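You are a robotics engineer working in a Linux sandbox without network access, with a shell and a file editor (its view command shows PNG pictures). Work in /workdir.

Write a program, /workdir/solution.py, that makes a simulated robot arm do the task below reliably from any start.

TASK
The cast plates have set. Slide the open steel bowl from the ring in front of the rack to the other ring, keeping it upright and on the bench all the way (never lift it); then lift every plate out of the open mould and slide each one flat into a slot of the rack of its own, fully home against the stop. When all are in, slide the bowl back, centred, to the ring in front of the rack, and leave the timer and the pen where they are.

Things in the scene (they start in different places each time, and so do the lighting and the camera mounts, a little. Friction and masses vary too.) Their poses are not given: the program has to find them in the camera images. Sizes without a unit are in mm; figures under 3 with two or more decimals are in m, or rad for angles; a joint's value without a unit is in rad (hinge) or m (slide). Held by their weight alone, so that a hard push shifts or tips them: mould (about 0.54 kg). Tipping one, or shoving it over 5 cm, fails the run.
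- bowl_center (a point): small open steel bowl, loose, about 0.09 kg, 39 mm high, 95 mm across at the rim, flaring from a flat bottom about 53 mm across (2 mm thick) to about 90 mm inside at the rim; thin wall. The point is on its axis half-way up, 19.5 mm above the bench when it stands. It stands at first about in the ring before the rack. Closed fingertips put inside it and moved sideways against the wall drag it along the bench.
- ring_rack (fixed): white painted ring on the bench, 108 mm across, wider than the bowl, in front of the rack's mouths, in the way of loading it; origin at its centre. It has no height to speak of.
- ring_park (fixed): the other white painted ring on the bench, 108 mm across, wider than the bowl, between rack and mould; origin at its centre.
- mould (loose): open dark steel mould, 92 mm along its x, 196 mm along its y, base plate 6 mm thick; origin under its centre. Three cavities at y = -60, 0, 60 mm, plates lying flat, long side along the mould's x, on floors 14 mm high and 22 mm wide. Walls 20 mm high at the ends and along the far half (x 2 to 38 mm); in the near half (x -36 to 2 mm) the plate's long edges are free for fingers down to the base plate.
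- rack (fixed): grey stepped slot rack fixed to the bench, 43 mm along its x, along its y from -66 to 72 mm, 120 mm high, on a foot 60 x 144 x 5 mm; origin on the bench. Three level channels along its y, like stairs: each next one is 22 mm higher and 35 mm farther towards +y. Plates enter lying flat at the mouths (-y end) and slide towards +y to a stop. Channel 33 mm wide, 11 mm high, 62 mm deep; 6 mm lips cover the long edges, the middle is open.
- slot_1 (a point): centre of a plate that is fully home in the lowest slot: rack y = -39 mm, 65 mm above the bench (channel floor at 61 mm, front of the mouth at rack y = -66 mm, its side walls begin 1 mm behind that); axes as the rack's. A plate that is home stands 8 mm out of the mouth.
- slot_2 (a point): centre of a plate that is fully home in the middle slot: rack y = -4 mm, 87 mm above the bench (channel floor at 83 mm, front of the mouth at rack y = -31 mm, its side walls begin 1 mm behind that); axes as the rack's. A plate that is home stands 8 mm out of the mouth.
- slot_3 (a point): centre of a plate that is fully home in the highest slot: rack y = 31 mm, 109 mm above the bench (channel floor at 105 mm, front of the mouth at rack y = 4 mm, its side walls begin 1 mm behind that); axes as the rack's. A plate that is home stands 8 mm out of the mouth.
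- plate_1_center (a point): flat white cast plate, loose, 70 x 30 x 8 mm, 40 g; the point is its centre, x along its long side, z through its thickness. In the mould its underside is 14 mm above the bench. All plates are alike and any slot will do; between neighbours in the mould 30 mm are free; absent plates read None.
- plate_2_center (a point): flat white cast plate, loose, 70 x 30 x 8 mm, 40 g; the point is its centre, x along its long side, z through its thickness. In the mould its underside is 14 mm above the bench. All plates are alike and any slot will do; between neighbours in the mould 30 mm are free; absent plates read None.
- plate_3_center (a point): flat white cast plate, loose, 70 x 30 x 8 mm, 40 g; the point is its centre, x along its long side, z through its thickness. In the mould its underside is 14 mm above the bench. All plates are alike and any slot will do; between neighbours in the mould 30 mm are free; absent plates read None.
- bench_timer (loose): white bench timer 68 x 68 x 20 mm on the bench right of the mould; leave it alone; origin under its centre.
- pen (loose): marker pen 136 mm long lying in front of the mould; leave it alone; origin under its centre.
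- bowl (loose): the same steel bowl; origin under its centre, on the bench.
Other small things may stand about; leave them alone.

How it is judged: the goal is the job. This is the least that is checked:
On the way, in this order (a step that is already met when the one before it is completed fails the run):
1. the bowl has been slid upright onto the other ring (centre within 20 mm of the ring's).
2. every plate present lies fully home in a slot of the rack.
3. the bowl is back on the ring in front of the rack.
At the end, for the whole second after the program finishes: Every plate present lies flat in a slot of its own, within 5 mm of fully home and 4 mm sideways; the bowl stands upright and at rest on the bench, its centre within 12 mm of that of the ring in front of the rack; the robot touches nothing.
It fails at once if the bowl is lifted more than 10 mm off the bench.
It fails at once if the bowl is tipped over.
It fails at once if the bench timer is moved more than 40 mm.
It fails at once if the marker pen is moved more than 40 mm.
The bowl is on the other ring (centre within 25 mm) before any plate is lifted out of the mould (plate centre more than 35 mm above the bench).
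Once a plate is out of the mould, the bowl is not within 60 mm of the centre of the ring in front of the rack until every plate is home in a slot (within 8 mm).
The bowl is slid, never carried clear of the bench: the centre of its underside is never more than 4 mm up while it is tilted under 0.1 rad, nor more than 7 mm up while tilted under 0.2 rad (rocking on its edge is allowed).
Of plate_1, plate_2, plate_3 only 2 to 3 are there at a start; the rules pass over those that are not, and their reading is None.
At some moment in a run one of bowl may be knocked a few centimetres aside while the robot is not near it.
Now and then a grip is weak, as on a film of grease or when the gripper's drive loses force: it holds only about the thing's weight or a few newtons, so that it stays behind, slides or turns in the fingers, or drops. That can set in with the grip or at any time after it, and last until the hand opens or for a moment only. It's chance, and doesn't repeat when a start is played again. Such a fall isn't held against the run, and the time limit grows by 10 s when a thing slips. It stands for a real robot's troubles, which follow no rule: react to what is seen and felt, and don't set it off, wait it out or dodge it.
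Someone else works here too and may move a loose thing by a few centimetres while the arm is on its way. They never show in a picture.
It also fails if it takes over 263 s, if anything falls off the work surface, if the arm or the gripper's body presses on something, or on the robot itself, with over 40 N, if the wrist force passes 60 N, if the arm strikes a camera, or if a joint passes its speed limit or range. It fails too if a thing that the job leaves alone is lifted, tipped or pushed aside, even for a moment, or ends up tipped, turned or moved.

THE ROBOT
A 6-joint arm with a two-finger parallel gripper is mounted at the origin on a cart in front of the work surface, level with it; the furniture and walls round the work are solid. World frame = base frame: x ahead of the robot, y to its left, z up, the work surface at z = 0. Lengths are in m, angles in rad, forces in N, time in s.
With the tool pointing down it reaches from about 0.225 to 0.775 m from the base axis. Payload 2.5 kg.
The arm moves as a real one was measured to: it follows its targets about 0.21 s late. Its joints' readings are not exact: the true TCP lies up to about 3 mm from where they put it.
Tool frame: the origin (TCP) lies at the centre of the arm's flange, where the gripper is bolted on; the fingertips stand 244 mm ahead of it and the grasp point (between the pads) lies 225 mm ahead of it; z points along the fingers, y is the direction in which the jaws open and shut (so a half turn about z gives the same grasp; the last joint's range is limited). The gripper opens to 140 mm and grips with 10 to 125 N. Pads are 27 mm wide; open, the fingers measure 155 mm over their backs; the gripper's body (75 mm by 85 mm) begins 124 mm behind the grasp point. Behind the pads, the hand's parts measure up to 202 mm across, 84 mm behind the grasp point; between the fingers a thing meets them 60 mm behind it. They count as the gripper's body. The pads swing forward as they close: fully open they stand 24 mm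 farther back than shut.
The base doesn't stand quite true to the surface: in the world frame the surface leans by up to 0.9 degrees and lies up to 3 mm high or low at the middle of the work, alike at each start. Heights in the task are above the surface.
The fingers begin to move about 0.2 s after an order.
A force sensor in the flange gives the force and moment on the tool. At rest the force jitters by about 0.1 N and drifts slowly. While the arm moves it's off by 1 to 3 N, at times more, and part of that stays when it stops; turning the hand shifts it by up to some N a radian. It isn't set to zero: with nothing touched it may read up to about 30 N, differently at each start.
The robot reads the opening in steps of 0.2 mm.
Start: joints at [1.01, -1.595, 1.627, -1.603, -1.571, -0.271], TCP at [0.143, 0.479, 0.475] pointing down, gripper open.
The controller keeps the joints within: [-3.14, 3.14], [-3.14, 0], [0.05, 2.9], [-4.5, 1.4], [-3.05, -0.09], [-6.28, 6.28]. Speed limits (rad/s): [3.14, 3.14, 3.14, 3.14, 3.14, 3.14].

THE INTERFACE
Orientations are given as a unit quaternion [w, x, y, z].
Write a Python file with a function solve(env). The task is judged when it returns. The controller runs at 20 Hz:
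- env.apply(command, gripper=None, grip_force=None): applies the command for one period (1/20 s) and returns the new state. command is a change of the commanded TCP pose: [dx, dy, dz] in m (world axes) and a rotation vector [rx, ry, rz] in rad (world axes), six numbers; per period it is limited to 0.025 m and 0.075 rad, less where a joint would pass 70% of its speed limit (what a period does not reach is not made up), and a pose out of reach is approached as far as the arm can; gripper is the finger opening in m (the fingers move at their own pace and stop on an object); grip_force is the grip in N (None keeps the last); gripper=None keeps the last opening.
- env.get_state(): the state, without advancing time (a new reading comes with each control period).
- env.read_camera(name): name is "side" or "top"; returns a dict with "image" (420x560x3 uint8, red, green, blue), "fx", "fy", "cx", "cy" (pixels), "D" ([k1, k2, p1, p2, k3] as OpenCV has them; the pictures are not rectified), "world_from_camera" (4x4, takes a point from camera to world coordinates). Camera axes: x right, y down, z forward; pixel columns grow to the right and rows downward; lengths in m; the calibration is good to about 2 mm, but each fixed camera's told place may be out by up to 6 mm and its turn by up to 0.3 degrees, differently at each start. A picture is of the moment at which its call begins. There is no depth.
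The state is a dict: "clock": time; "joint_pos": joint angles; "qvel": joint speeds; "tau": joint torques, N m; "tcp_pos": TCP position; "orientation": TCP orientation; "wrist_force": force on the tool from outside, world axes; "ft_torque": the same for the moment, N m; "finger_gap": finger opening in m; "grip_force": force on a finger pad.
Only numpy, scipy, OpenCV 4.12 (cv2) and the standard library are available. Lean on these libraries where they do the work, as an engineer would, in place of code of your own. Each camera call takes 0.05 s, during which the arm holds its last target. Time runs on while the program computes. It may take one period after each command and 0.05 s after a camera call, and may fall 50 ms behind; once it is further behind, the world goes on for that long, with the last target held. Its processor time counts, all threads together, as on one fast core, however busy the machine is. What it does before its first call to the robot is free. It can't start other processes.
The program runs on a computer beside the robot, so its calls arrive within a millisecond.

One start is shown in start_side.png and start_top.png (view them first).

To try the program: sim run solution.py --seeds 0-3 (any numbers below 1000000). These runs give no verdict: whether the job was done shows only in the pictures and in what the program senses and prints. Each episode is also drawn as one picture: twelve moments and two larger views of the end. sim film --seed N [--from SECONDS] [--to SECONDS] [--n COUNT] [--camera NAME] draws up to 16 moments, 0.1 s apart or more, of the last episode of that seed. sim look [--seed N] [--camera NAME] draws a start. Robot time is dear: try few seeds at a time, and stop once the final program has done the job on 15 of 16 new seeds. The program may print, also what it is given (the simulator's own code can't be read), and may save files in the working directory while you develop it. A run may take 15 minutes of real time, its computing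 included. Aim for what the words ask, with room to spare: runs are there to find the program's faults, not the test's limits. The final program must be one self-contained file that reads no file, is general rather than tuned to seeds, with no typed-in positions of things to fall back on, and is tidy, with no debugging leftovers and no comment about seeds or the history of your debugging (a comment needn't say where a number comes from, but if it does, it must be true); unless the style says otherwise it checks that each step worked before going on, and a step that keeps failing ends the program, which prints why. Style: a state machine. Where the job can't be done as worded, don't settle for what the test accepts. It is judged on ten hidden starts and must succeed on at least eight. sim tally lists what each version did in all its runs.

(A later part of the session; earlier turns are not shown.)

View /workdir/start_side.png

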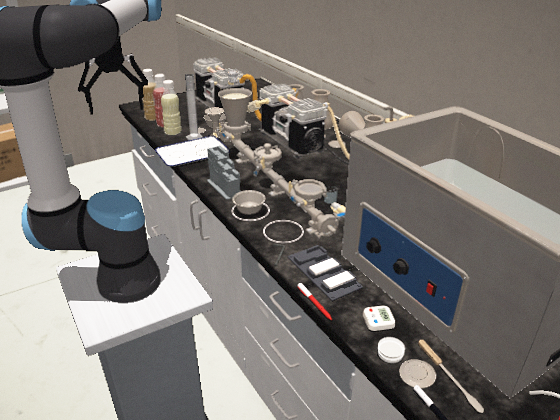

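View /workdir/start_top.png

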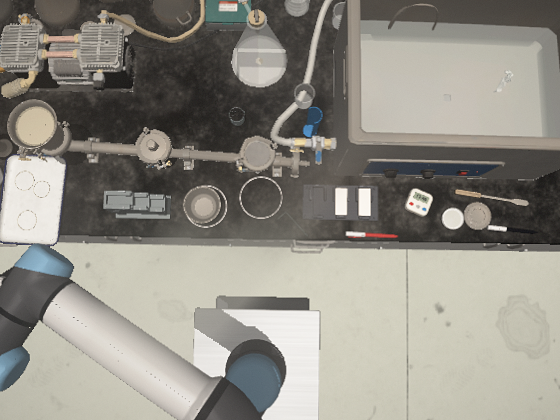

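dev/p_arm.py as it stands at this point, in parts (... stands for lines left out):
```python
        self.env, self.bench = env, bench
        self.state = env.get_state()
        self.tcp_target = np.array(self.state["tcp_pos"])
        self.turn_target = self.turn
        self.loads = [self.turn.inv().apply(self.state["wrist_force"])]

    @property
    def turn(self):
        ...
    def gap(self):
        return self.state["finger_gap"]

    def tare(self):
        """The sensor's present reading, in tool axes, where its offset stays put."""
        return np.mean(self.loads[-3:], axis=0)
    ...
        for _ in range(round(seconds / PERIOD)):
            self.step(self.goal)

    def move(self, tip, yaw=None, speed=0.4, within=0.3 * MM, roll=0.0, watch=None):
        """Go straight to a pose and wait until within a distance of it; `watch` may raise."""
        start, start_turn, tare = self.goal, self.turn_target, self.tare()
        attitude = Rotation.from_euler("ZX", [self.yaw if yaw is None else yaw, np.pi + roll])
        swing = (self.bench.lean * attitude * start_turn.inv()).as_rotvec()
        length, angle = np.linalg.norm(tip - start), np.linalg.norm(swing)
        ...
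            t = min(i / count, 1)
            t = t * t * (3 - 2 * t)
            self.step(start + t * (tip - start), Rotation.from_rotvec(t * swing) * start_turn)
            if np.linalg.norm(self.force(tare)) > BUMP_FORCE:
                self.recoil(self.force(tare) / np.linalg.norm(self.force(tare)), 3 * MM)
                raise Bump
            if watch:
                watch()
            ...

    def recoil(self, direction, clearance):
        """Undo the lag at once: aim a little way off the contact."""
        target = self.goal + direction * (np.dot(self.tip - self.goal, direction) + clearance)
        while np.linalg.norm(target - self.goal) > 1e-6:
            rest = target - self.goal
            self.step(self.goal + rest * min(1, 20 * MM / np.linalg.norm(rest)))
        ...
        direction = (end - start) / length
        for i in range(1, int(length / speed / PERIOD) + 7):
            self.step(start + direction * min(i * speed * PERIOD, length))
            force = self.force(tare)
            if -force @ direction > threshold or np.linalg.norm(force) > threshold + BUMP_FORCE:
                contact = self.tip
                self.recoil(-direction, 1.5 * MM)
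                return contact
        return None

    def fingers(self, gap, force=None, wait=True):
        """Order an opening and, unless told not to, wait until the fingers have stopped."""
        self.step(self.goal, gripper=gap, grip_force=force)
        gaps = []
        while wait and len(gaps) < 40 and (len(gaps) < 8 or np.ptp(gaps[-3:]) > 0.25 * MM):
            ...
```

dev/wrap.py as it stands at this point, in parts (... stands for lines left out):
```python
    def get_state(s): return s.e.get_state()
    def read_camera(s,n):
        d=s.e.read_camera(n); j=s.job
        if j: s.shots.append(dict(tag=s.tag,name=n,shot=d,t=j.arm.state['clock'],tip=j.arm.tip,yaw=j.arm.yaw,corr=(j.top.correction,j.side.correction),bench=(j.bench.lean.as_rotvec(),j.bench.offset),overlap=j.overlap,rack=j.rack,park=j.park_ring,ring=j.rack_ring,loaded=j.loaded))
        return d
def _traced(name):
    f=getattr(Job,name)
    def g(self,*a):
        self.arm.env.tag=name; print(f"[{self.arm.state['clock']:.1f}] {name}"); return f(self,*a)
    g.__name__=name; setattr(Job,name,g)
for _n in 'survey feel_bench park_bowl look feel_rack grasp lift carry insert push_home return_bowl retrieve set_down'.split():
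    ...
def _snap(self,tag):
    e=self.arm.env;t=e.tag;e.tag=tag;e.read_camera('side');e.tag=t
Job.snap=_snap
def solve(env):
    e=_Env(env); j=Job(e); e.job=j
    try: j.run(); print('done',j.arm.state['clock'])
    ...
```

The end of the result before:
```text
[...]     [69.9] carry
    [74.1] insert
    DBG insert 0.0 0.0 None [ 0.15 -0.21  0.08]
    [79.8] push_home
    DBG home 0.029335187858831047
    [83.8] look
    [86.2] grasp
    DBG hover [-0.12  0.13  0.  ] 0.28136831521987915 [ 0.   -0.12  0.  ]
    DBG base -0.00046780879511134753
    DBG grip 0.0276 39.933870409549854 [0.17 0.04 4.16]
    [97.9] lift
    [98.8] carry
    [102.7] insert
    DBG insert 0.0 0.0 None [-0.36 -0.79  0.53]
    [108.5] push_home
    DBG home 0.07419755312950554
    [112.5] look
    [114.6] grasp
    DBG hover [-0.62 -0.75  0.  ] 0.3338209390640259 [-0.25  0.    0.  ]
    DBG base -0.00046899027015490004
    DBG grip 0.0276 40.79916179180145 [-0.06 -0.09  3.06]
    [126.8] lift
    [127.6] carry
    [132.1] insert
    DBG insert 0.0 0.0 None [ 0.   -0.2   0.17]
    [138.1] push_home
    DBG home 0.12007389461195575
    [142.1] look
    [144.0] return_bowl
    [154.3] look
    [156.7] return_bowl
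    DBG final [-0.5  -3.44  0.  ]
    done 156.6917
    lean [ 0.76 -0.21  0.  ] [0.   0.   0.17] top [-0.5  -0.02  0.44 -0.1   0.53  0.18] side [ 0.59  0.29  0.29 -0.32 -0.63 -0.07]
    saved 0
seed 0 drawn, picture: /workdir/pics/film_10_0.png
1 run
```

View /workdir/pics/film_10_0.png

```bash
cd /workdir; cat > dev/hand.py <<'E'
import sys; sys.path.insert(0,'dev')
from p_head import *
import pickle
def cam(s):
    class E:
        def read_camera(_,n): return s['shot']
    b=Bench();b.lean=Rotation.from_rotvec(s['bench'][0]);b.offset=s['bench'][1]
    c=Camera(E(),s['name'],b);c.correction=s['corr'][s['name']=='side'];return c
def crop(c,p,h=24,k=6,pts=None):
    u=np.round(c.project(p)).astype(int);im=cv2.resize(c.shot['image'][u[1]-h:u[1]+h,u[0]-h:u[0]+h,::-1],None,fx=k,fy=k,interpolation=cv2.INTER_NEAREST)
    if pts is not None:
        for q in c.project(pts): cv2.circle(im,tuple(np.round((q-u+h+.5)*k-.5).astype(int)),1,(0,0,255),-1)
    return im
if __name__=='__main__':
    log,shots=pickle.load(open(f'dev/run{sys.argv[1]}.pk','rb'))
    ims=[]
    for s in shots:
        if s['tag'] in('closed','lifted','high','low','in'):
            c=cam(s);top=s['tip']+.018*heading(s['yaw'])+.011*UP
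            ims.append(crop(c,top,pts=face_points(np.array([[*top,s['yaw'],0,0]]))[0].mean(0)))
    cv2.imwrite('pics/a.png',np.vstack([np.hstack(ims[i:i+5]) for i in range(0,len(ims),5)]))
E
python3 dev/hand.py 0
```

View /workdir/pics/a.png

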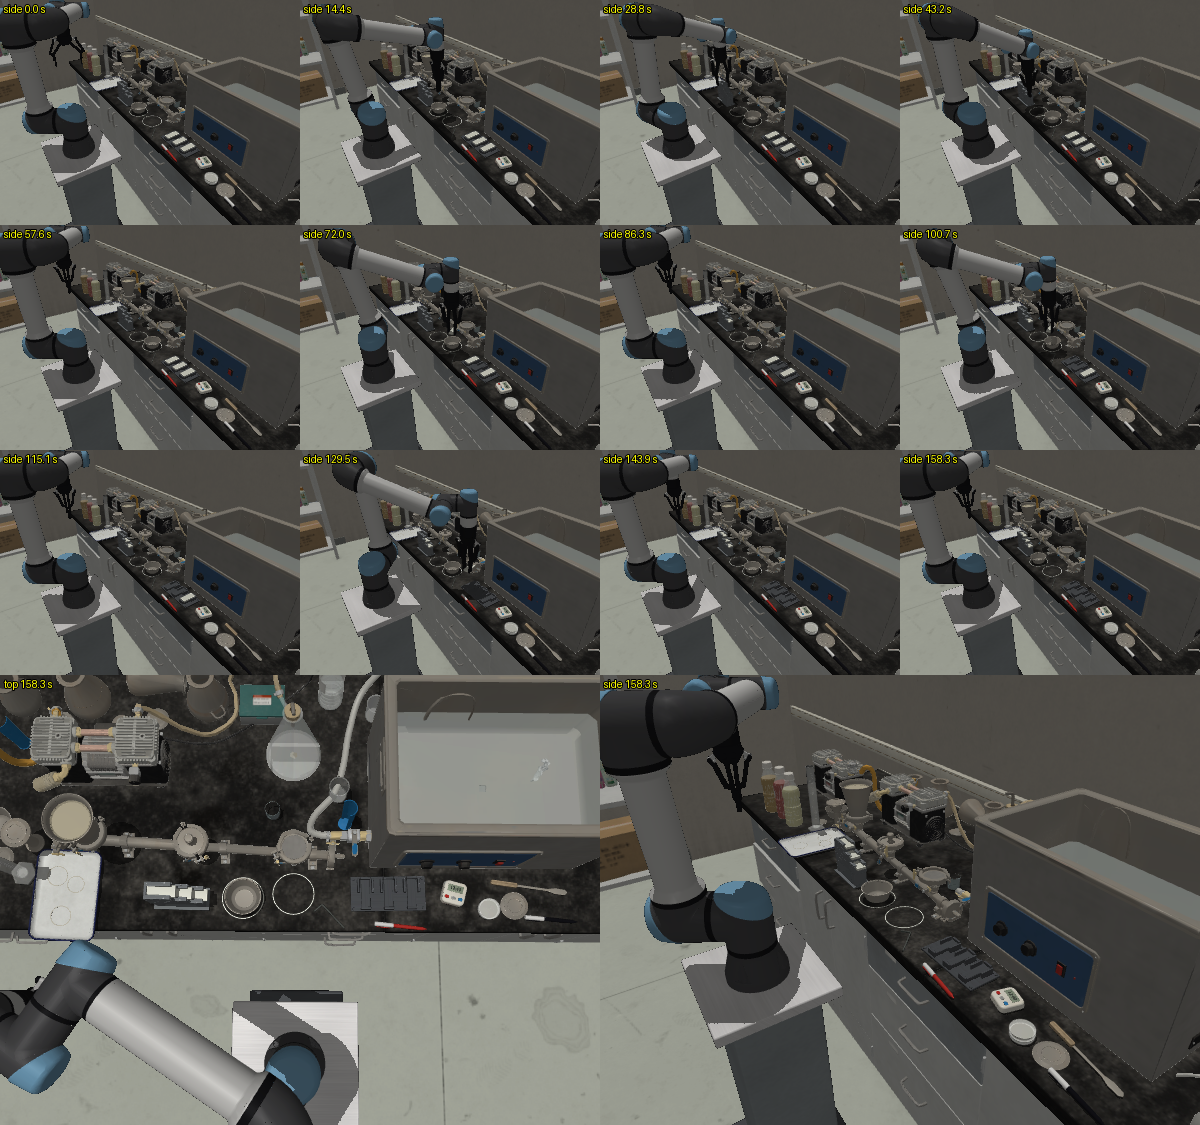

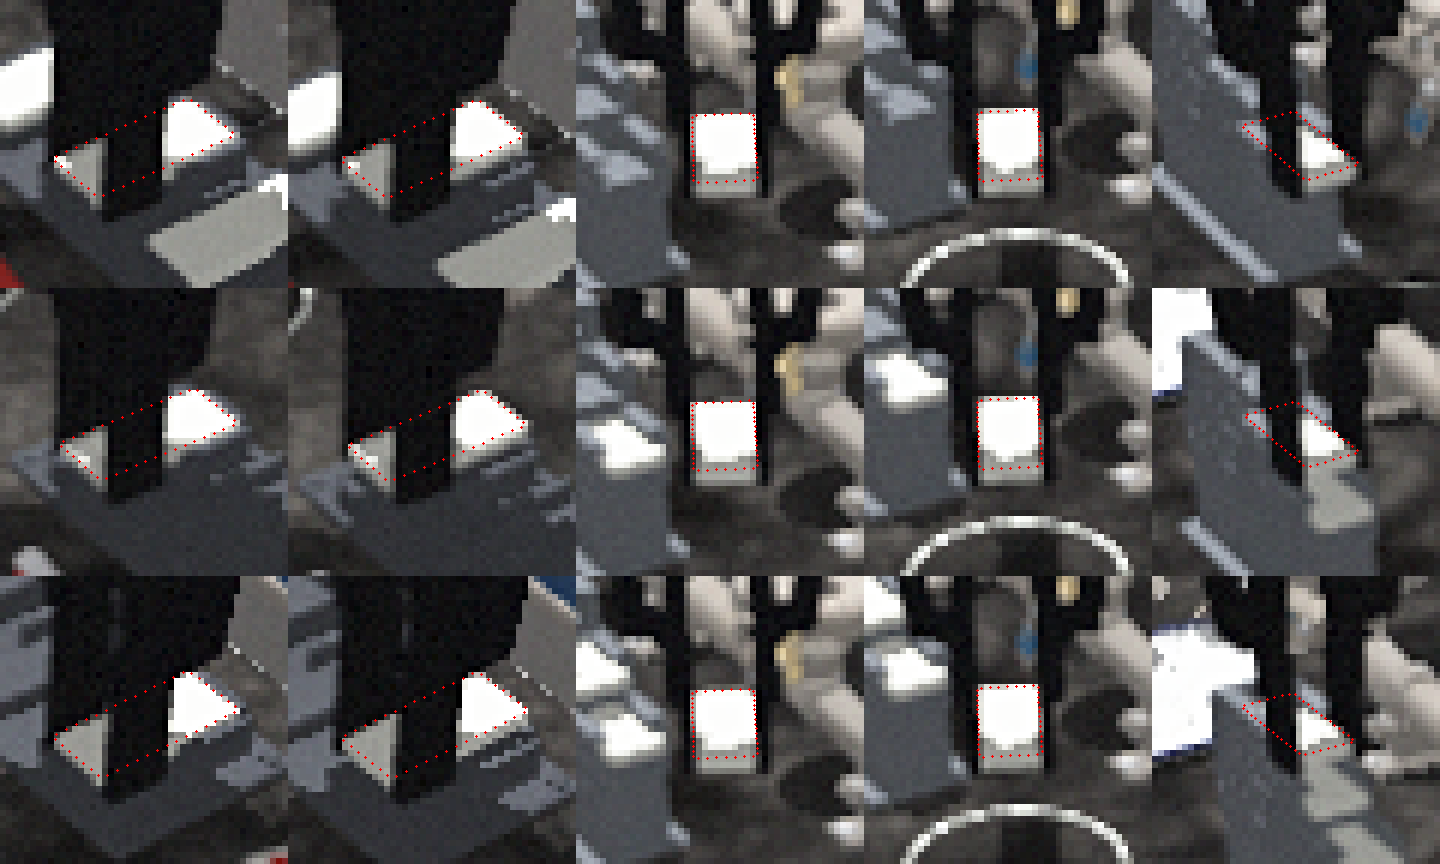

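```bash
cd /workdir; python3 - <<'E'
h=open('dev/p_head.py').read()
a=h.index('# How the job is done.'); b=h.index('class Abort')
h=h[:a]+'''# How the job is done.
TRAVEL_HEIGHT = RACK_HEIGHT + 25 * MM
CARRY_HEIGHT = 90 * MM        # a plate that swings down in the fingers still clears the bowl
INSPECT_HEIGHT = 55 * MM      # and here it still clears the bench
DRAG_HEIGHT = 12 * MM         # low in the bowl, so that the push can't tip it
DRAG_RADIUS = 34 * MM         # the bowl's inside radius at that height
PARK_TOLERANCE, CENTRE_TOLERANCE = 14 * MM, 5 * MM
GRIP_OFFSET = 18 * MM         # pads behind the plate's centre, where the mould has no walls
NOSE = GRIP_OFFSET + PLATE[0] / 2
FINGER_PLAY = 8 * MM          # between each open finger and the plate
GRIP_FORCE, LIGHT_GRIP = 40.0, 10.0
TOUCH_FORCE, PUSH_FORCE, BUMP_FORCE = 3.5, 7.0, 12.0
PRESS_SPEED, NUDGE_SPEED, SLIDE_SPEED = 4 * MM, 8 * MM, 22 * MM
MOUTH_SEARCH = np.array([(0, 0), (0, 1.5), (0, -1.5), (1.3, 0), (-1.3, 0), (0, 3)]) * MM


'''+h[b:]
h=h.replace('''RACK_WIDTH, RACK_HEIGHT''','''SEATED_TOP = MOULD_FLOOR + PLATE[2]
RACK_WIDTH, RACK_HEIGHT''',1)
h=h[:h.index('@dataclass')]
h+='''@dataclass
class Plate:
    """A plate as seen: the centre of its upper face, and its turn about z, y and x."""
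    top: np.ndarray
    yaw: float
    pitch: float = 0.0
    roll: float = 0.0

    @property
    def pose(self):
        return np.r_[self.top, self.yaw, self.pitch, self.roll]

    def lies_flat_at(self, z):
        return self.pitch == self.roll == 0 and abs(self.top[2] - z) < 0.1 * MM


PLATE_FACE = rectangle_pairs(PLATE[0], PLATE[1], 2 * MM)


def face_contrast(camera, poses):
    """Contrast along the edges of a plate's upper face at each pose: (poses, points)."""
    turns = Rotation.from_euler("ZYX", poses[:, 3:]).as_matrix()
    points = PLATE_FACE @ turns.transpose(0, 2, 1)[:, None] + poses[:, None, None, :3]
    values = camera.sample(camera.white, points)
    return values[:, 0] - values[:, 1]


def weakest_edge(camera, plate):
    """The contrast along the least distinct of the plate's four edges."""
    return face_contrast(camera, plate.pose[None]).reshape(4, -1).mean(axis=1).min()


def fit_level_plate(camera, plate, span):
    """The plate's pose as one camera sees it, if it lies level at the same height; and the score."""
    def score(poses):
        return face_contrast(camera, poses).mean(axis=1)

    poses = grid([*plate.top, plate.yaw, 0, 0], [span, span, 0, 0, 0, 0], [2 * MM, 2 * MM, 1, 1, 1, 1])
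    pose, value = climb(score, poses[np.argmax(score(poses))], [2 * MM, 2 * MM, 0, 0.06, 0, 0], 5)
    return Plate(pose[:3], pose[3]), value


def plate_candidates(top, centre, spans):
    """White oblongs of a plate's size in the top picture, placed at the height of the mould."""
    step = 2 * MM
    points, view = plan_view(top, top.white, SEATED_TOP, step, centre, spans)
    x, y = np.mgrid[-24:25, -24:25] * step
    yaws = np.radians(np.arange(-45, 135, 12))
    maps = []
    for yaw in yaws:
        outside = np.maximum(np.abs(x * np.cos(yaw) + y * np.sin(yaw)) - PLATE[0] / 2,
                             np.abs(y * np.cos(yaw) - x * np.sin(yaw)) - PLATE[1] / 2)
        core, band = outside < -2 * MM, (outside > 2 * MM) & (outside < 7 * MM)
        maps.append(cv2.filter2D(view, -1, core / core.sum() - band / band.sum()))
    best, which = np.max(maps, axis=0), np.argmax(maps, axis=0)
    return [fit_level_plate(top, Plate(points[i], yaws[which[i]]), 0)[0] for i in peaks(best, 8, 12)]


def along_sight(camera, point, z):
    """The point at height z that the camera sees in the same place."""
    eye = camera.pose()[1]
    return eye + (point - eye) * (z - eye[2]) / (point[2] - eye[2])


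def confirm_flat(top, side, candidate, z):
    """The plate, if both cameras agree that it lies flat and clear with its upper face at z."""
    plate = Plate(along_sight(top, candidate.top, z), candidate.yaw)
    if weakest_edge(top, plate) < 0.18:
        return None
    seen, score = fit_level_plate(side, plate, 8 * MM)
    return plate if score > 0.15 and distance(seen.top, plate.top) < 4 * MM else None


def fit_stray_plate(top, side, candidate, highest):
    """The full pose of a plate that may lie anyhow, and its score."""
    def score(poses):
        return (face_contrast(top, poses) + face_contrast(side, poses)).mean(axis=1) / 2

    poses = np.array([[*along_sight(top, candidate.top, z), candidate.yaw, pitch, roll]
                      for z in np.arange(PLATE[2], highest, 3 * MM)
                      for pitch in (0, -0.25, 0.25, -0.5, 0.5) for roll in (0, -0.35, 0.35)])
    pose, value = max((climb(score, start, [2 * MM, 2 * MM, 2 * MM, 0.08, 0.1, 0.15], 3)
                       for start in poses[np.argsort(-score(poses))[:3]]), key=lambda fit: fit[1])
    return Plate(pose[:3], *pose[3:]), value

'''
a=h.index('def rectangle_pairs'); b=h.index('def place(')
h=h[:a]+'''def rectangle_pairs(length, width, margin):
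    """Edge pairs round a level rectangle about the origin, equally many on each edge."""
    x, y = length / 2, width / 2
    return np.concatenate([
        edge_pairs((-x, y, 0), (x, y, 0), (0, -1, 0), 12, margin),
        edge_pairs((-x, -y, 0), (x, -y, 0), (0, 1, 0), 12, margin),
        edge_pairs((x, -y, 0), (x, y, 0), (-1, 0, 0), 12, margin),
        edge_pairs((-x, -y, 0), (-x, y, 0), (1, 0, 0), 12, margin)], axis=1)


'''+h[b:]
h=h.replace('''def at_height''','''def bearing(start, end):
    return np.arctan2(end[1] - start[1], end[0] - start[0])


def at_height''',1)

r=open('dev/p_arm.py').read()
r=r.replace("within=0.3 * MM, roll=0.0, watch=None","within=0.3 * MM").replace("np.pi + roll","np.pi").replace('''Go straight to a pose and wait until within a distance of it; `watch` may raise.''','''Go straight to a pose, pointing down, and wait until within a distance of it.''')
r=r.replace('''            if watch:
                watch()
''','')
r=r.replace('''            if np.linalg.norm(self.force(tare)) > BUMP_FORCE:
                self.recoil(self.force(tare) / np.linalg.norm(self.force(tare)), 3 * MM)
''','''            force = self.force(tare)
            if np.linalg.norm(force) > BUMP_FORCE:
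                self.recoil(force / np.linalg.norm(force), 3 * MM)
''')
r=r.replace('''        target = self.goal + direction * (np.dot(self.tip - self.goal, direction) + clearance)
''','''        target = self.tip + direction * clearance
''')
r=r.replace('''    def tare(self):''','''    @property
    def holding(self):
        """Whether the fingers, told to shut, are kept apart by something."""
        return self.gap_order == 0 and self.gap > 4 * MM

    def tare(self):''')
r=r.replace('''        self.turn_target = self.turn
''','''        self.turn_target = self.turn
        self.gap_order = self.gap
''',1)
r=r.replace('''        self.step(self.goal, gripper=gap''','''        self.gap_order = gap
        self.step(self.goal, gripper=gap''')

j='''
# ---------------------------------------------------------------- the job

@dataclass
class Grip:
    """A way to take a plate: where, with what turn of the hand, and across what width."""
    spot: np.ndarray
    yaw: float
    width: float
    offset: float

    @property
    def gap(self):
        return self.width + 2 * FINGER_PLAY

    def footprint(self):
        """Points covering the two open fingertips."""
        across = self.gap / 2 + np.array([0, 0.5, 1]) * PAD_THICKNESS
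        points = [(x, side * y, self.spot[2]) for x in np.linspace(-0.5, 0.5, 5) * PAD_WIDTH
                  for y in across for side in (-1, 1)]
        return place(np.array(points), [*self.spot[:2], self.yaw])[0]


def grip_across(plate, offset):
    """Grip on the long edges, `offset` behind the plate's centre."""
    length_axis = Rotation.from_euler("ZY", [plate.yaw, plate.pitch]).apply([1, 0, 0])
    return Grip(plate.top - offset * length_axis, plate.yaw, PLATE[1], offset)


def drag_lead(direction, yaw):
    """How far the shut fingertips run ahead of the axis of a bowl that they drag."""
    offsets = grid([0, 0], [DRAG_RADIUS] * 2, [0.25 * MM] * 2)
    far_corner = np.abs(offsets) + [PAD_WIDTH / 2, PAD_THICKNESS]
    offsets = offsets[np.hypot(*far_corner.T) <= DRAG_RADIUS]
    leads = place(np.c_[offsets, np.zeros(len(offsets))], [0, 0, yaw])[0]
    return leads[np.argmax(leads @ direction)]


class Job:
    """The state machine: each state is a method that returns the next state.

    survey > feel_bench > park_bowl > look > feel_rack > look, then for each plate
    grasp > lift > carry > insert > push_home > look, and at last return_bowl > look.
    A fallen or badly held plate goes by retrieve and set_down back to look.
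    """

    def __init__(self, env):
        self.bench = Bench()
        self.arm = Arm(env, self.bench)
        self.top, self.side = (Camera(env, name, self.bench) for name in ("top", "side"))
        self.lookout, self.lookout_yaw = self.arm.tip, self.arm.yaw
        self.failures = Counter()
        self.park_ring = self.rack_ring = self.bowl = None
        self.bowl_trace = None      # where the fingers left the bowl, and where the side camera saw it
        self.rack = None            # x, y, yaw
        self.rack_rise = 0.0        # its felt height less its nominal one
        self.rack_felt = False
        self.plate_count = self.loaded = 0
        self.plate = self.grip = None
        self.missed_grips = 0       # since a plate was last got hold of
        self.overlap = 0.0          # how far the fingertips reach below the held plate

    def run(self):
        state = self.survey
        while state:
            try:
                state = state()
            except Bump:
                self.arm.wait(0.5)
                state = self.retry(f"unexpected contact in {state.__name__}",
                                   self.set_down if self.arm.holding else self.look)

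    def retry(self, trouble, state, limit=4):
        """Report a failed step and go on to `state`, unless it keeps failing."""
        self.failures[trouble] += 1
        print(f"{self.arm.state['clock']:.1f} s: {trouble}")
        if self.failures[trouble] > limit:
            raise Abort(f"{trouble} ({self.failures[trouble]} times)")
        return state

    # ---- moving about

    @property
    def loading_yaw(self):
        return self.rack[2] + np.pi / 2

    def rack_point(self, x, y, z):
        return place(np.array([[x, y, z + self.rack_rise]]), self.rack)[0, 0]

    def in_rack_frame(self, point):
        return place((point - at_height(self.rack, 0))[None], [0, 0, -self.rack[2]])[0, 0]

    def rise(self, z):
        if self.arm.goal[2] < z:
            self.arm.move(at_height(self.arm.goal, z), within=12 * MM)

    def travel(self, point, yaw, within=0.3 * MM):
        """Go up, across above the rack's height, and down to a point."""
        self.rise(TRAVEL_HEIGHT)
        self.arm.move(at_height(point, max(point[2], TRAVEL_HEIGHT)), yaw, within=8 * MM)
        self.arm.move(point, yaw, within=within)

    def touch(self, end, speed, what):
        contact = self.arm.feel(end, speed)
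        if contact is None:
            raise Abort(f"{what} is not where the cameras put it")
        return contact

    def drag_bowl(self, ring):
        """Slide the bowl to a ring with shut fingertips; returns where they left it.

        Returns None, without going in, if the bowl is no longer where it was seen.
        """
        arm, bowl = self.arm, self.bowl
        yaw = bearing(self.park_ring, self.rack_ring) - np.pi / 2
        lead = drag_lead(heading(bearing(bowl, ring)), yaw)
        above = BOWL_HEIGHT + 35 * MM
        arm.fingers(0, wait=False)
        self.travel(at_height(bowl, above), yaw, within=2 * MM)
        self.side.shoot()
        seen, score = fit_bowl([self.side], bowl, 60 * MM)
        if score < 0.3 or distance(seen, bowl) > 9 * MM:
            return None
        arm.move(at_height(bowl, DRAG_HEIGHT), speed=0.1, within=1 * MM)
        arm.move(at_height(bowl + lead, DRAG_HEIGHT), speed=0.05, within=4 * MM)
        arm.move(at_height(ring + lead, DRAG_HEIGHT), speed=0.07)
        left_at = at_height(arm.tip - lead, 0)
        arm.move(at_height(ring, DRAG_HEIGHT + 4 * MM), within=4 * MM)
        arm.move(at_height(ring, above), within=4 * MM)
        return left_at

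    def let_go(self):
        self.arm.fingers(self.grip.gap)

    # ---- seeing

    def locate_bowl(self):
        fits = [fit_bowl([self.top], ring, 90 * MM) for ring in (self.park_ring, self.rack_ring)]
        self.bowl, score = max(fits, key=lambda fit: fit[1])
        if score < 0.3:
            raise Abort("the bowl can't be seen")

    def bowl_is_parked(self):
        self.top.shoot()
        self.side.shoot()
        bowl, _ = fit_bowl([self.top, self.side], self.park_ring, 60 * MM)
        return distance(bowl, self.park_ring) < PARK_TOLERANCE + 4 * MM

    def candidates(self):
        return plate_candidates(self.top, self.park_ring, (0.14, 0.42))

    def register(self):
        """Measure the rings again, and bring the side camera into line with the top one."""
        self.park_ring, self.rack_ring = (fit_ring(self.top, ring, 20 * MM)[0]
                                          for ring in (self.park_ring, self.rack_ring))
        self.side.landmarks.clear()
        for name, ring in (("park ring", self.park_ring), ("rack ring", self.rack_ring)):
            self.side.pin(name, fit_ring(self.side, ring, 36 * MM)[0], ring, 0.7 * MM)
        for index, plate in enumerate(self.candidates()):
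            if weakest_edge(self.top, plate) > 0.25:
                seen, score = fit_level_plate(self.side, plate, 12 * MM)
                if score > 0.2:
                    self.side.pin(f"plate {index}", seen.top, plate.top, 0.7 * MM)

    def calibrate_on_bowl(self):
        """Correct the top camera by where the fingers left the bowl, if it has stayed there."""
        (left_at, seen_then), self.bowl_trace = self.bowl_trace, None
        seen_now = fit_bowl([self.side], seen_then, 60 * MM)[0]
        if distance(seen_now, seen_then) < 5 * MM and distance(self.bowl, left_at) < 20 * MM:
            self.top.pin("bowl", self.bowl, left_at, 1 * MM)
            self.register()
            self.locate_bowl()

    def sort_plates(self):
        """The plates seated in the mould, and the other things that look like plates."""
        seated, others = [], []
        for candidate in self.candidates():
            plate = confirm_flat(self.top, self.side, candidate, SEATED_TOP)
            if plate and distance(plate.top, self.bowl) > BOWL_RADIUS + PLATE[1] and abs(plate.yaw) < np.pi / 4:
                seated.append(plate)
            else:
                others.append(candidate)
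        return sorted(seated, key=lambda plate: distance(plate.top, self.park_ring)), others

    def find_stray(self, candidates, seated):
        """The likeliest fallen plate among the candidates, or None."""
        fits = []
        for candidate in candidates:
            if self.top.sample(self.top.white, candidate.top[None])[0] < 0.55:
                continue
            flat = confirm_flat(self.top, self.side, candidate, PLATE[2])
            if flat:
                return flat
            near_rack = distance(candidate.top, self.rack) < 0.13
            plate, score = fit_stray_plate(self.top, self.side, candidate,
                                           RACK_HEIGHT + 15 * MM if near_rack else BOWL_HEIGHT + 12 * MM)
            x, y, z = self.in_rack_frame(plate.top)
            in_slot = (self.loaded and abs(x) < 10 * MM and y > SLOT_MOUTHS[0]
                       and z < STEP_TOPS[self.loaded - 1] + 2 * MM)
            if not in_slot and all(distance(plate.top, other.top) > 15 * MM for other in seated):
                fits.append((plate, score))
        plate, score = max(fits, key=lambda fit: fit[1], default=(None, 0))
        return plate if score > 0.17 else None

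    def stray_grip(self, plate):
        """The grip with most room for the fingers; the next best after each miss."""
        grips = [grip_across(plate, offset) for offset in (GRIP_OFFSET, 0, -GRIP_OFFSET, 28 * MM, -28 * MM)]
        in_bowl = distance(plate.top, self.bowl) < BOWL_FOOT_RADIUS + 10 * MM
        if not in_bowl:
            grips.append(Grip(plate.top, plate.yaw + np.pi / 2 * (1 if plate.yaw < np.pi / 4 else -1), PLATE[0], 0))
        bright = cv2.morphologyEx(self.top.shot["image"].max(axis=2), cv2.MORPH_OPEN, np.ones((3, 3))) > 115

        def crowding(grip):
            points = grip.footprint()
            radii = np.hypot(*(points - self.bowl)[:, :2].T)
            if in_bowl:
                return radii.max()
            on_rim = max(0, BOWL_RADIUS + 4 * MM - radii.min()) / MM
            return on_rim + round(self.top.sample(bright.astype(np.float32), points).mean(), 1)

        grips.sort(key=crowding)
        return grips[self.missed_grips % 3]

    def plate_is_level(self):
        """Whether the held plate's far end is still up where it was gripped."""
        arm = self.arm
        self.side.shoot()
        z = self.overlap + PLATE[2] - 5 * MM
        edge = np.linspace([NOSE, -10 * MM, z], [NOSE, 10 * MM, z], 9)
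        points = place(edge, [0, 0, arm.yaw])[0] + arm.tip
        return np.median(self.side.sample(self.side.white, points)) > 0.4

    def slot_shows_plate(self, slot):
        mouth, z = SLOT_MOUTHS[slot], SLOT_FLOORS[slot] + PLATE[2]
        points = np.linspace(self.rack_point(0, mouth - 4 * MM, z), self.rack_point(0, mouth + 4 * MM, z), 5)
        return np.median(self.top.sample(self.top.white, points)) > 0.5

    # ---- states

    def survey(self):
        """Find the rings, and tell them apart by which one the bowl stands in."""
        rings = find_rings(self.top)
        if len(rings) < 2 or rings[1][1] < 0.2:
            raise Abort("the two rings can't be seen")
        self.park_ring, self.rack_ring = sorted(
            (ring for ring, _ in rings), key=lambda ring: fit_bowl([self.top], ring, 45 * MM)[1])
        return self.feel_bench

    def feel_bench(self):
        """Touch three spots in the empty ring to learn the bench's height and lean."""
        arm = self.arm
        arm.fingers(0, wait=False)
        spots = self.park_ring + np.array([[35, 15, 0], [0, -45, 0], [-35, 15, 0]]) * MM
        start = 10 * MM
        self.travel(at_height(spots[0], start), 0.0)
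        contacts = []
        for spot in spots:
            arm.move(at_height(spot, start), within=0.2 * MM)
            contacts.append(self.touch(at_height(spot, -12 * MM), PRESS_SPEED, "the bench"))
            start = contacts[-1][2] + 3 * MM
            arm.move(at_height(spot, start), within=1 * MM)
        self.bench.fit(np.array(contacts))
        if self.bench.lean.magnitude() > np.radians(2):
            raise Abort("the touches in the empty ring don't fit a level bench")
        self.register()
        self.locate_bowl()
        return self.park_bowl

    def park_bowl(self):
        """Slide the bowl to the other ring; a long slide centres it behind the fingers."""
        long_way = distance(self.bowl, self.park_ring) > 70 * MM
        left_at = self.drag_bowl(self.park_ring)
        if left_at is None:
            return self.retry("the bowl was moved", self.look)
        if long_way and not self.rack_felt:
            self.side.shoot()
            self.bowl_trace = left_at, fit_bowl([self.side], left_at, 30 * MM)[0]
        return self.look

    def look(self):
        """Stand clear, look at everything, and choose what to do next."""
        self.rise(TRAVEL_HEIGHT)
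        self.arm.move(self.lookout, self.lookout_yaw, within=30 * MM)
        self.top.shoot()
        self.side.shoot()
        self.locate_bowl()
        if self.bowl_trace:
            self.calibrate_on_bowl()
        seated, others = self.sort_plates()
        self.plate_count = min(max(self.plate_count, self.loaded + len(seated)), len(SLOT_FLOORS))
        if self.loaded and self.loaded == self.plate_count:
            return self.return_bowl

        if self.rack_felt and self.loaded + len(seated) < self.plate_count:
            self.plate = self.find_stray(others, seated)
            if self.plate:
                self.grip = self.stray_grip(self.plate)
                ready = self.plate.lies_flat_at(PLATE[2]) and self.grip.offset == GRIP_OFFSET
                return self.grasp if ready else self.retrieve
            if self.slot_shows_plate(self.loaded):
                return self.retry("a plate lies loose in a slot", self.push_home, limit=2)
        if distance(self.bowl, self.park_ring) > PARK_TOLERANCE:
            return self.retry("the bowl is off the other ring", self.park_bowl)
        if not self.rack_felt:
            return self.feel_rack
        if not seated:
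            return self.retry("a plate can't be seen", self.look, limit=2)
        self.plate = seated[self.missed_grips % len(seated)]
        self.grip = grip_across(self.plate, GRIP_OFFSET)
        return self.grasp if self.missed_grips < 2 else self.retrieve

    def feel_rack(self):
        """Touch the rack's flanks, front and lowest floor, with the hand turned as for loading."""
        arm = self.arm
        self.rack, score = find_rack(self.top, self.rack_ring)
        if score < 0.5:
            raise Abort("the rack can't be seen")
        seen = self.rack_point(0, 0, SLOT_FLOORS[1])

        play = 12 * MM
        stations = SLOT_MOUTHS[[2, 0]] + [35 * MM, 16 * MM]
        arm.fingers(RACK_WIDTH + 2 * play, wait=False)
        self.travel(self.rack_point(0, stations[0], RACK_HEIGHT + 6 * MM), self.loading_yaw, within=2 * MM)
        if arm.feel(self.rack_point(0, stations[0], RACK_HEIGHT - 6 * MM), NUDGE_SPEED) is not None:
            raise Abort("the fingers don't fit round the rack")
        middles = []
        for y, z in zip(stations, SLOT_FLOORS[[2, 0]]):
            flanks = []
            for sign in (1, -1):
                expected = middles[0] if middles else flanks[0] - play if flanks else None
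                start = 0 if expected is None else expected + sign * (play - 5 * MM)
                arm.move(self.rack_point(start, y, z), speed=0.2)
                contact = self.touch(self.rack_point(start + sign * 2 * play, y, z), NUDGE_SPEED, "the rack")
                flanks.append(self.in_rack_frame(contact)[0])
            if abs(np.ptp(flanks) - 2 * play) > 3 * MM:
                return self.retry("the rack felt the wrong width", self.look, limit=1)
            middles.append(np.mean(flanks))
            arm.move(self.rack_point(middles[-1], y, z), within=3 * MM)
        slope, shift = np.polyfit(stations, middles, 1)
        self.rack = np.r_[self.rack_point(shift, 0, 0)[:2], self.rack[2] - slope]

        front, below_mouth = SLOT_MOUTHS[0] - PAD_WIDTH / 2, SLOT_FLOORS[0] - 8 * MM
        arm.move(self.rack_point(0, front - 12 * MM, below_mouth), self.loading_yaw, within=2 * MM)
        arm.fingers(0)
        contact = self.touch(self.rack_point(0, front + 15 * MM, below_mouth), NUDGE_SPEED, "the rack's front")
        self.rack[:2] = self.rack_point(0, self.in_rack_frame(contact)[1] - front, 0)[:2]

        inside = SLOT_MOUTHS[0] + 8 * MM
        arm.move(self.rack_point(0, front - 4 * MM, SLOT_FLOORS[0] + 5 * MM), within=1 * MM)
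        arm.move(self.rack_point(0, inside, SLOT_FLOORS[0] + 4 * MM), speed=0.05)
        contact = self.touch(self.rack_point(0, inside, SLOT_FLOORS[0] - 6 * MM), PRESS_SPEED, "the slot's floor")
        self.rack_rise, self.rack_felt = contact[2] - SLOT_FLOORS[0], True

        self.top.pin("rack", seen, self.rack_point(0, 0, SLOT_FLOORS[1]), 1.5 * MM)
        self.register()
        return self.look

    def grasp(self):
        """Take a flat plate by its near end, at a height felt from what lies under the fingers."""
        arm, plate, grip = self.arm, self.plate, self.grip
        seated = plate.lies_flat_at(SEATED_TOP)
        ground, self.overlap = (MOULD_BASE, 3 * MM) if seated else (0.0, -0.8 * MM)
        before = fit_level_plate(self.side, plate, 6 * MM)[0]
        arm.fingers(grip.gap, wait=False)
        self.travel(grip.spot + 45 * MM * UP, grip.yaw, within=2 * MM)
        self.side.shoot()
        now, score = fit_level_plate(self.side, before, 20 * MM)
        if score < 0.08 or distance(now.top, before.top) > 4 * MM:
            return self.retry("the plate was moved", self.look)

        arm.move(grip.spot + 4 * MM * UP)
        contact = arm.feel(at_height(grip.spot, ground - 5 * MM), PRESS_SPEED)
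        felt_ground = None if contact is None else contact[2] + tip_setback(grip.gap)
        if felt_ground is None or abs(felt_ground - ground) > 3 * MM:
            self.missed_grips += 1
            return self.retry("the fingers did not get down beside the plate", self.look)
        underside = felt_ground + plate.top[2] - PLATE[2] - ground
        arm.move(at_height(grip.spot, underside - self.overlap))
        return self.lift

    def lift(self):
        """Close the fingers, and see that the plate comes up level before going far."""
        arm = self.arm
        arm.fingers(0, GRIP_FORCE)
        if abs(arm.gap - PLATE[1]) > 5 * MM:
            self.let_go()
            self.missed_grips += 1
            return self.retry("the fingers did not close on the plate", self.look)
        if arm.state["grip_force"] < GRIP_FORCE / 2:
            self.let_go()
            return self.retry("the grip is weak", self.lift)
        if self.plate.lies_flat_at(SEATED_TOP) and not self.bowl_is_parked():
            self.let_go()
            return self.retry("the bowl was moved", self.look)
        start = arm.goal
        arm.move(start + 10 * MM * UP, speed=0.04)
        if not (arm.holding and self.plate_is_level()):
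            if arm.holding:
                arm.feel(start + 1 * MM * UP, NUDGE_SPEED)
            self.let_go()
            return self.retry("the plate slipped as it was lifted", self.look)
        self.missed_grips = 0
        return self.carry

    def carry(self):
        """Bring the plate over the bowl to the free ring, and show it to the side camera."""
        arm = self.arm
        self.rise(CARRY_HEIGHT)
        if arm.holding:
            yaw = bearing(self.side.pose()[1], self.rack_ring)
            arm.move(at_height(self.rack_ring, CARRY_HEIGHT), yaw, speed=0.3, within=5 * MM)
        if arm.holding:
            arm.move(at_height(self.rack_ring, INSPECT_HEIGHT), within=0.5 * MM)
        if not arm.holding:
            return self.retry("the plate was dropped", self.look)
        if arm.state["grip_force"] < GRIP_FORCE / 2 or not self.plate_is_level():
            return self.retry("the plate is not held firmly and level", self.set_down)
        return self.insert

    def insert(self):
        """Put the plate into the next slot as far as the fingers allow, and let go."""
        arm, mouth = self.arm, SLOT_MOUTHS[self.loaded]
        z = SLOT_FLOORS[self.loaded] + (SLOT_HEIGHT - PLATE[2]) / 2 - self.overlap
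        arm.move(at_height(self.rack_ring, z + self.rack_rise), self.loading_yaw, within=3 * MM)
        for dx, dz in MOUTH_SEARCH:
            arm.move(self.rack_point(dx, mouth - NOSE - 6 * MM, z + dz), speed=0.1)
            tare = arm.tare()
            blocked = arm.feel(self.rack_point(dx, mouth - NOSE + 7 * MM, z + dz), NUDGE_SPEED, tare=tare)
            if blocked is None and arm.holding:
                end = self.rack_point(dx, mouth - PAD_WIDTH / 2 - 1.5 * MM, z + dz)
                blocked = arm.feel(end, SLIDE_SPEED, PUSH_FORCE, tare)
            if not arm.holding:
                arm.move(self.rack_point(dx, mouth - NOSE - 6 * MM, z + dz), within=3 * MM)
                return self.retry("the plate was dropped", self.look)
            if blocked is None:
                self.let_go()
                return self.push_home
        return self.retry("the plate would not enter the slot", self.set_down, limit=2)

    def push_home(self):
        """Push the plate's end with shut fingertips until it is felt to stop where home is."""
        arm = self.arm
        z = SLOT_FLOORS[self.loaded] - 1 * MM
        home = SLOT_MOUTHS[self.loaded] + SLOT_DEPTH - PLATE[0] - PAD_WIDTH / 2
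        behind = self.rack_point(0, home - 44 * MM, z)
        if distance(arm.goal, behind) > PLATE[0]:
            self.travel(behind, self.loading_yaw)
        arm.move(behind, within=2 * MM)
        arm.fingers(0)
        if arm.holding:
            return self.retry("the plate sticks too far out of the slot", self.set_down, limit=2)
        tare = arm.tare()
        contact = arm.feel(self.rack_point(0, home - 4 * MM, z), SLIDE_SPEED, PUSH_FORCE, tare)
        force = PUSH_FORCE if contact is None else 2 * PUSH_FORCE
        contact = arm.feel(self.rack_point(0, home + 4 * MM, z), NUDGE_SPEED, force, tare)
        arm.move(arm.goal - 6 * MM * heading(self.loading_yaw), within=2 * MM)
        if contact is None or abs(self.in_rack_frame(contact)[1] - home) > 2 * MM:
            return self.retry("the plate was not felt at home", self.look)
        self.loaded += 1
        return self.look

    def retrieve(self):
        """Pick up a plate that lies askew or crowded, in whatever grip there is room for."""
        arm, plate, grip = self.arm, self.plate, self.grip
        in_bowl = distance(plate.top, self.bowl) < BOWL_FOOT_RADIUS + 10 * MM
        arm.fingers(grip.gap, wait=False)
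        self.travel(at_height(grip.spot, max(grip.spot[2], SEATED_TOP) + 12 * MM), grip.yaw)
        depth = PLATE[2] + 1 * MM if in_bowl else 25 * MM
        if arm.feel(grip.spot - depth * UP, NUDGE_SPEED) is not None:
            arm.move(arm.goal + tip_setback(grip.gap) * UP - tip_setback(grip.width) * UP - 0.7 * MM * UP)
        arm.fingers(0, GRIP_FORCE / 2)
        if arm.holding:
            if not in_bowl and distance(plate.top, self.bowl) < BOWL_RADIUS + PLATE[0] / 2:
                out_from_under_rim = 15 * MM * heading(bearing(self.bowl, plate.top))
                arm.move(arm.goal + out_from_under_rim + 7 * MM * UP, speed=0.04)
            arm.move(arm.goal + 20 * MM * UP, speed=0.05)
        if not arm.holding:
            self.missed_grips += 1
            return self.retry("the fallen plate was missed", self.look)
        self.missed_grips = 0
        return self.set_down

    def set_down(self):
        """Lay the held plate flat in the free ring, drawing back so that a hanging end trails."""
        arm, forward = self.arm, heading(self.loading_yaw)
        end = self.rack_ring + (15 * MM - self.grip.offset) * forward
        start = at_height(end + 20 * MM * forward, INSPECT_HEIGHT)
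        if self.in_rack_frame(arm.goal)[1] > SLOT_MOUTHS[0] - NOSE - 15 * MM and arm.goal[2] > INSPECT_HEIGHT:
            arm.move(arm.goal - NOSE * forward, speed=0.08, within=3 * MM)
        if distance(arm.goal, start) > RING_RADIUS:
            self.rise(CARRY_HEIGHT)
        yaw = self.loading_yaw - (np.pi / 2 if self.grip.width == PLATE[0] else 0)
        arm.move(at_height(start, arm.goal[2]), yaw, speed=0.3, within=3 * MM)
        arm.move(start)
        arm.fingers(0, LIGHT_GRIP, wait=False)
        arm.feel(at_height(end, 4 * MM), SLIDE_SPEED, PUSH_FORCE)
        self.let_go()
        return self.look

    def return_bowl(self):
        """Slide the bowl back; the job ends when it is seen centred and the plates are seen in."""
        if not all(self.slot_shows_plate(slot) for slot in range(self.loaded)):
            return self.retry("a loaded plate can't be seen in its slot", self.look, limit=1)
        if distance(self.bowl, self.rack_ring) < CENTRE_TOLERANCE:
            return None
        if distance(self.bowl, self.rack_ring) < RING_RADIUS:
            self.retry("the bowl is not centred", None)
        if self.drag_bowl(self.rack_ring) is None:
            return self.retry("the bowl was moved", self.look)
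        return self.look


def solve(env):
    try:
        job = Job(env)
        job.run()
        print(f"done: {job.loaded} plates are home and the bowl is back")
    except Abort as reason:
        print(f"stopped: {reason}")
'''
open('solution.py','w').write(h+r+j)
w=open('dev/wrap.py').read()
w=w.replace("def solve(env):","""def _spy(owner,name,fmt):
    f=getattr(owner,name)
    def g(*a,**k):
        r=f(*a,**k); m=fmt(r,*a)
        if m is not None: print('     ',name,m)
        return r
    setattr(owner,name,g)
def _nose(r,j):
    z=j.overlap+PLATE[2]
    return r,np.array([np.median(j.side.sample(j.side.white,place(np.linspace([NOSE,-.01,z+d],[NOSE,.01,z+d],9),[0,0,j.arm.yaw])[0]+j.arm.tip)) for d in np.arange(-7,4,2)*MM])
_spy(Job,'plate_is_level',_nose)
def _park(r,j):
    b,s=fit_bowl([j.top,j.side],j.park_ring,.06);return r,(b-j.park_ring)*1e3,(j.bowl-j.park_ring)*1e3,round(s,2)
_spy(Job,'bowl_is_parked',_park)
_spy(Job,'find_stray',lambda r,*a:r and r.pose*[1e3,1e3,1e3,57.3,57.3,57.3])
_spy(Job,'stray_grip',lambda r,*a:(r.offset,r.width))
_spy(Job,'return_bowl',lambda r,j:None if r else (j.bowl-j.rack_ring)*1e3)
_spy(Camera,'pin',lambda r,c,n,s,t,*a:(n,(t-s)*1e3) if c.name=='top' else None)
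_spy(Arm,'feel',lambda r,a,*x:None if r is None or a.env.tag in('feel_bench','feel_rack') else (a.env.job.in_rack_frame(r) if a.env.tag in('insert','push_home') else r)*1e3)
def solve(env):""").replace("park=j.park_ring,","park=j.park_ring,bowl=j.bowl,rise=j.rack_rise,count=j.plate_count,")
w=w.replace('''print(f"[{self.arm.state['clock']:.1f}] {name}")''','''print(f"[{self.arm.state['clock']:.0f} {name}]",end=' ')''')
open('dev/wrap.py','w').write(w)
E
cat solution.py dev/wrap.py > dev/d.py; sim run dev/d.py --seeds 1-4
```

```text
seed 1: ran (133.94 s, 1.84 s of it while the program computed)
  peaks (forces smoothed over 0.04 s; joint_speed as a share of its limit): {'wrist_N': 12.34, 'joint_speed': 0.45}; upsets: ['bowl knocked at 37.3 s']
  printed:
    [0 survey] [0 feel_bench] [12 park_bowl] [23 look]       pin ('bowl', array([ 3.57, -5.75,  0.  ]))
    [25 feel_rack]       pin ('rack', array([ 1.04,  0.77, -0.06]))
    [46 look] 48.3 s: the bowl is off the other ring
    [48 park_bowl] [56 look] [59 grasp]       feel [ 401.63 -222.6     4.45]
    [71 lift]       bowl_is_parked (True, array([-0.94,  0.37,  0.  ]), array([-0.56,  0.19,  0.  ]), 0.56)
          plate_is_level (np.True_, array([0.99, 1.  , 0.97, 0.86, 0.61, 0.35], dtype=float32))
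    [72 carry]       plate_is_level (np.True_, array([0.99, 1.  , 0.99, 0.93, 0.69, 0.47], dtype=float32))
    [76 insert] [82 push_home]       feel [  0.12 -87.36  59.99]
    [86 look] [89 grasp]       feel [ 400.5  -282.15    4.46]
    [100 lift]       bowl_is_parked (True, array([-0.94,  0.37,  0.  ]), array([-0.56,  0.19,  0.  ]), 0.56)
          plate_is_level (np.True_, array([0.99, 1.  , 0.99, 0.92, 0.68, 0.36], dtype=float32))
    [102 carry]       plate_is_level (np.True_, array([0.99, 0.99, 0.99, 0.96, 0.81, 0.57], dtype=float32))
    [106 insert] [112 push_home]       feel [  0.13 -52.31  81.97]
    [117 look] [119 return_bowl] [130 look] [132 return_bowl]       return_bowl [-0.38  0.75  0.  ]
    done 132.2833
    lean [ 0.76 -0.24  0.  ] [0.   0.   0.02] top [ 0.35 -0.53  0.21 -0.68 -0.47 -0.4 ] side [-0.2   1.81  0.01  0.41  0.16  0.28]
    saved 3
seed 2: ran (161.69 s, 2.04 s of it while the program computed)
  peaks (forces smoothed over 0.04 s; joint_speed as a share of its limit): {'wrist_N': 13.71, 'joint_speed': 0.44}; upsets: ['bowl knocked at 44.2 s']
  printed:
    [0 survey] [0 feel_bench] [12 park_bowl] [22 look]       pin ('bowl', array([-5.43, -0.73,  0.  ]))
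    [25 feel_rack]       pin ('rack', array([0.05, 0.13, 0.01]))
    [45 look] 47.3 s: the bowl is off the other ring
    [47 park_bowl] [55 look] [58 grasp]       feel [ 402.23 -155.49    4.48]
    [70 lift]       bowl_is_parked (True, array([-1.13,  1.31,  0.  ]), array([-0.75,  1.13,  0.  ]), 0.48)
          plate_is_level (np.True_, array([1.  , 1.  , 1.  , 0.94, 0.67, 0.36], dtype=float32))
    [71 carry]       plate_is_level (np.True_, array([1.  , 1.  , 1.  , 0.95, 0.76, 0.31], dtype=float32))
    [74 insert] [80 push_home]       feel [  0.12 -87.37  60.05]
    [85 look] [87 grasp]       feel [ 405.05 -215.59    4.46]
    [99 lift]       bowl_is_parked (True, array([-0.94,  1.31,  0.  ]), array([-0.75,  1.13,  0.  ]), 0.57)
          plate_is_level (np.True_, array([1.  , 1.  , 1.  , 0.93, 0.7 , 0.38], dtype=float32))
    [100 carry]       plate_is_level (np.True_, array([1.  , 1.  , 1.  , 0.95, 0.77, 0.31], dtype=float32))
    [104 insert] [110 push_home]       feel [  0.16 -52.31  82.08]
    [115 look] [117 grasp]       feel [ 408.06 -275.15    4.45]
    [129 lift]       bowl_is_parked (True, array([-0.94,  1.31,  0.  ]), array([-0.75,  1.13,  0.  ]), 0.57)
          plate_is_level (np.True_, array([1.  , 1.  , 1.  , 0.91, 0.63, 0.29], dtype=float32))
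    [130 carry]       plate_is_level (np.True_, array([1.  , 1.  , 1.  , 0.99, 0.8 , 0.32], dtype=float32))
    [134 insert] [141 push_home]       feel [  0.14 -17.18 104.02]
    [146 look] [147 return_bowl] [158 look] [160 return_bowl]       return_bowl [1.13 0.75 0.  ]
    done 160.0333
    lean [ 0.75 -0.22  0.  ] [0.   0.   0.08] top [-0.48 -0.06 -0.06 -0.09  0.7  -0.02] side [-0.13 -0.11 -0.64 -0.76  0.44 -0.3 ]
    saved 4
seed 3: ran (131.29 s, 1.84 s of it while the program computed)
  peaks (forces smoothed over 0.04 s; joint_speed as a share of its limit): {'wrist_N': 12.0, 'joint_speed': 0.43}; upsets: ['bowl knocked at 36.5 s']
  printed:
    [0 survey] [0 feel_bench] [12 park_bowl] [22 look]       pin ('bowl', array([0.13, 6.67, 0.  ]))
    [25 feel_rack]       pin ('rack', array([ 0.9 , -0.25, -0.05]))
    [45 look] 47.4 s: the bowl is off the other ring
    [47 park_bowl] [55 look] [58 grasp]       feel [ 409.77 -136.7     4.48]
    [70 lift]       bowl_is_parked (True, array([ 0.38, -0.38,  0.  ]), array([ 0.56, -0.75,  0.  ]), 0.44)
          plate_is_level (np.True_, array([0.49, 0.48, 0.47, 0.41, 0.32, 0.26], dtype=float32))
    [71 carry]       plate_is_level (np.True_, array([0.94, 1.  , 0.98, 0.8 , 0.45, 0.3 ], dtype=float32))
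    [74 insert] [80 push_home]       feel [  0.11 -87.45  59.98]
    [85 look] [87 grasp]       feel [ 414.91 -257.05    4.47]
    [99 lift]       bowl_is_parked (True, array([ 0.38, -0.38,  0.  ]), array([ 0.56, -0.75,  0.  ]), 0.57)
          plate_is_level (np.True_, array([0.48, 0.48, 0.47, 0.41, 0.28, 0.21], dtype=float32))
    [100 carry]       plate_is_level (np.True_, array([0.94, 1.  , 0.97, 0.8 , 0.44, 0.3 ], dtype=float32))
    [104 insert] [110 push_home]       feel [  0.15 -52.37  81.99]
    [115 look] [117 return_bowl] [127 look] [130 return_bowl]       return_bowl [-0.94  0.75  0.  ]
    done 129.6833
    lean [ 0.76 -0.25  0.  ] [-0.   -0.   -0.07] top [ 0.07  0.6  -0.05  0.89 -0.02 -0.07] side [-0.18 -0.13  0.47  0.61 -0.09  0.67]
    saved 2
seed 4: ran (27.52 s, 0.88 s of it while the program computed)
  peaks (forces smoothed over 0.04 s; joint_speed as a share of its limit): {'wrist_N': 3.97, 'joint_speed': 0.32}
  printed:
    [0 survey] [0 feel_bench] 2.8 s: unexpected contact in feel_bench
    [3 look] 5.1 s: unexpected contact in look
    [5 look] 5.7 s: the bowl is off the other ring
    [6 park_bowl] 8.3 s: unexpected contact in park_bowl
    [8 look] 10.4 s: unexpected contact in look
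    [10 look] 10.9 s: the bowl is off the other ring
    [11 park_bowl] 13.6 s: unexpected contact in park_bowl
    [14 look] 15.7 s: unexpected contact in look
    [16 look] 16.2 s: the bowl is off the other ring
    [16 park_bowl] 18.8 s: unexpected contact in park_bowl
    [19 look] 20.9 s: unexpected contact in look
    [21 look] 21.4 s: the bowl is off the other ring
    [21 park_bowl] 24.1 s: unexpected contact in park_bowl
    [24 look] 26.2 s: unexpected contact in look
    stopped unexpected contact in look (5 times)
    lean [0. 0. 0.] [0. 0. 0.] top [0. 0. 0. 0. 0. 0.] side [0. 0. 0. 0. 0. 0.]
    saved 1
seed 1 drawn, picture: /workdir/pics/film_14_1.png
seed 2 drawn, picture: /workdir/pics/film_14_2.png
seed 3 drawn, picture: /workdir/pics/film_14_3.png
seed 4 drawn, picture: /workdir/pics/film_14_4.png
4 run
```

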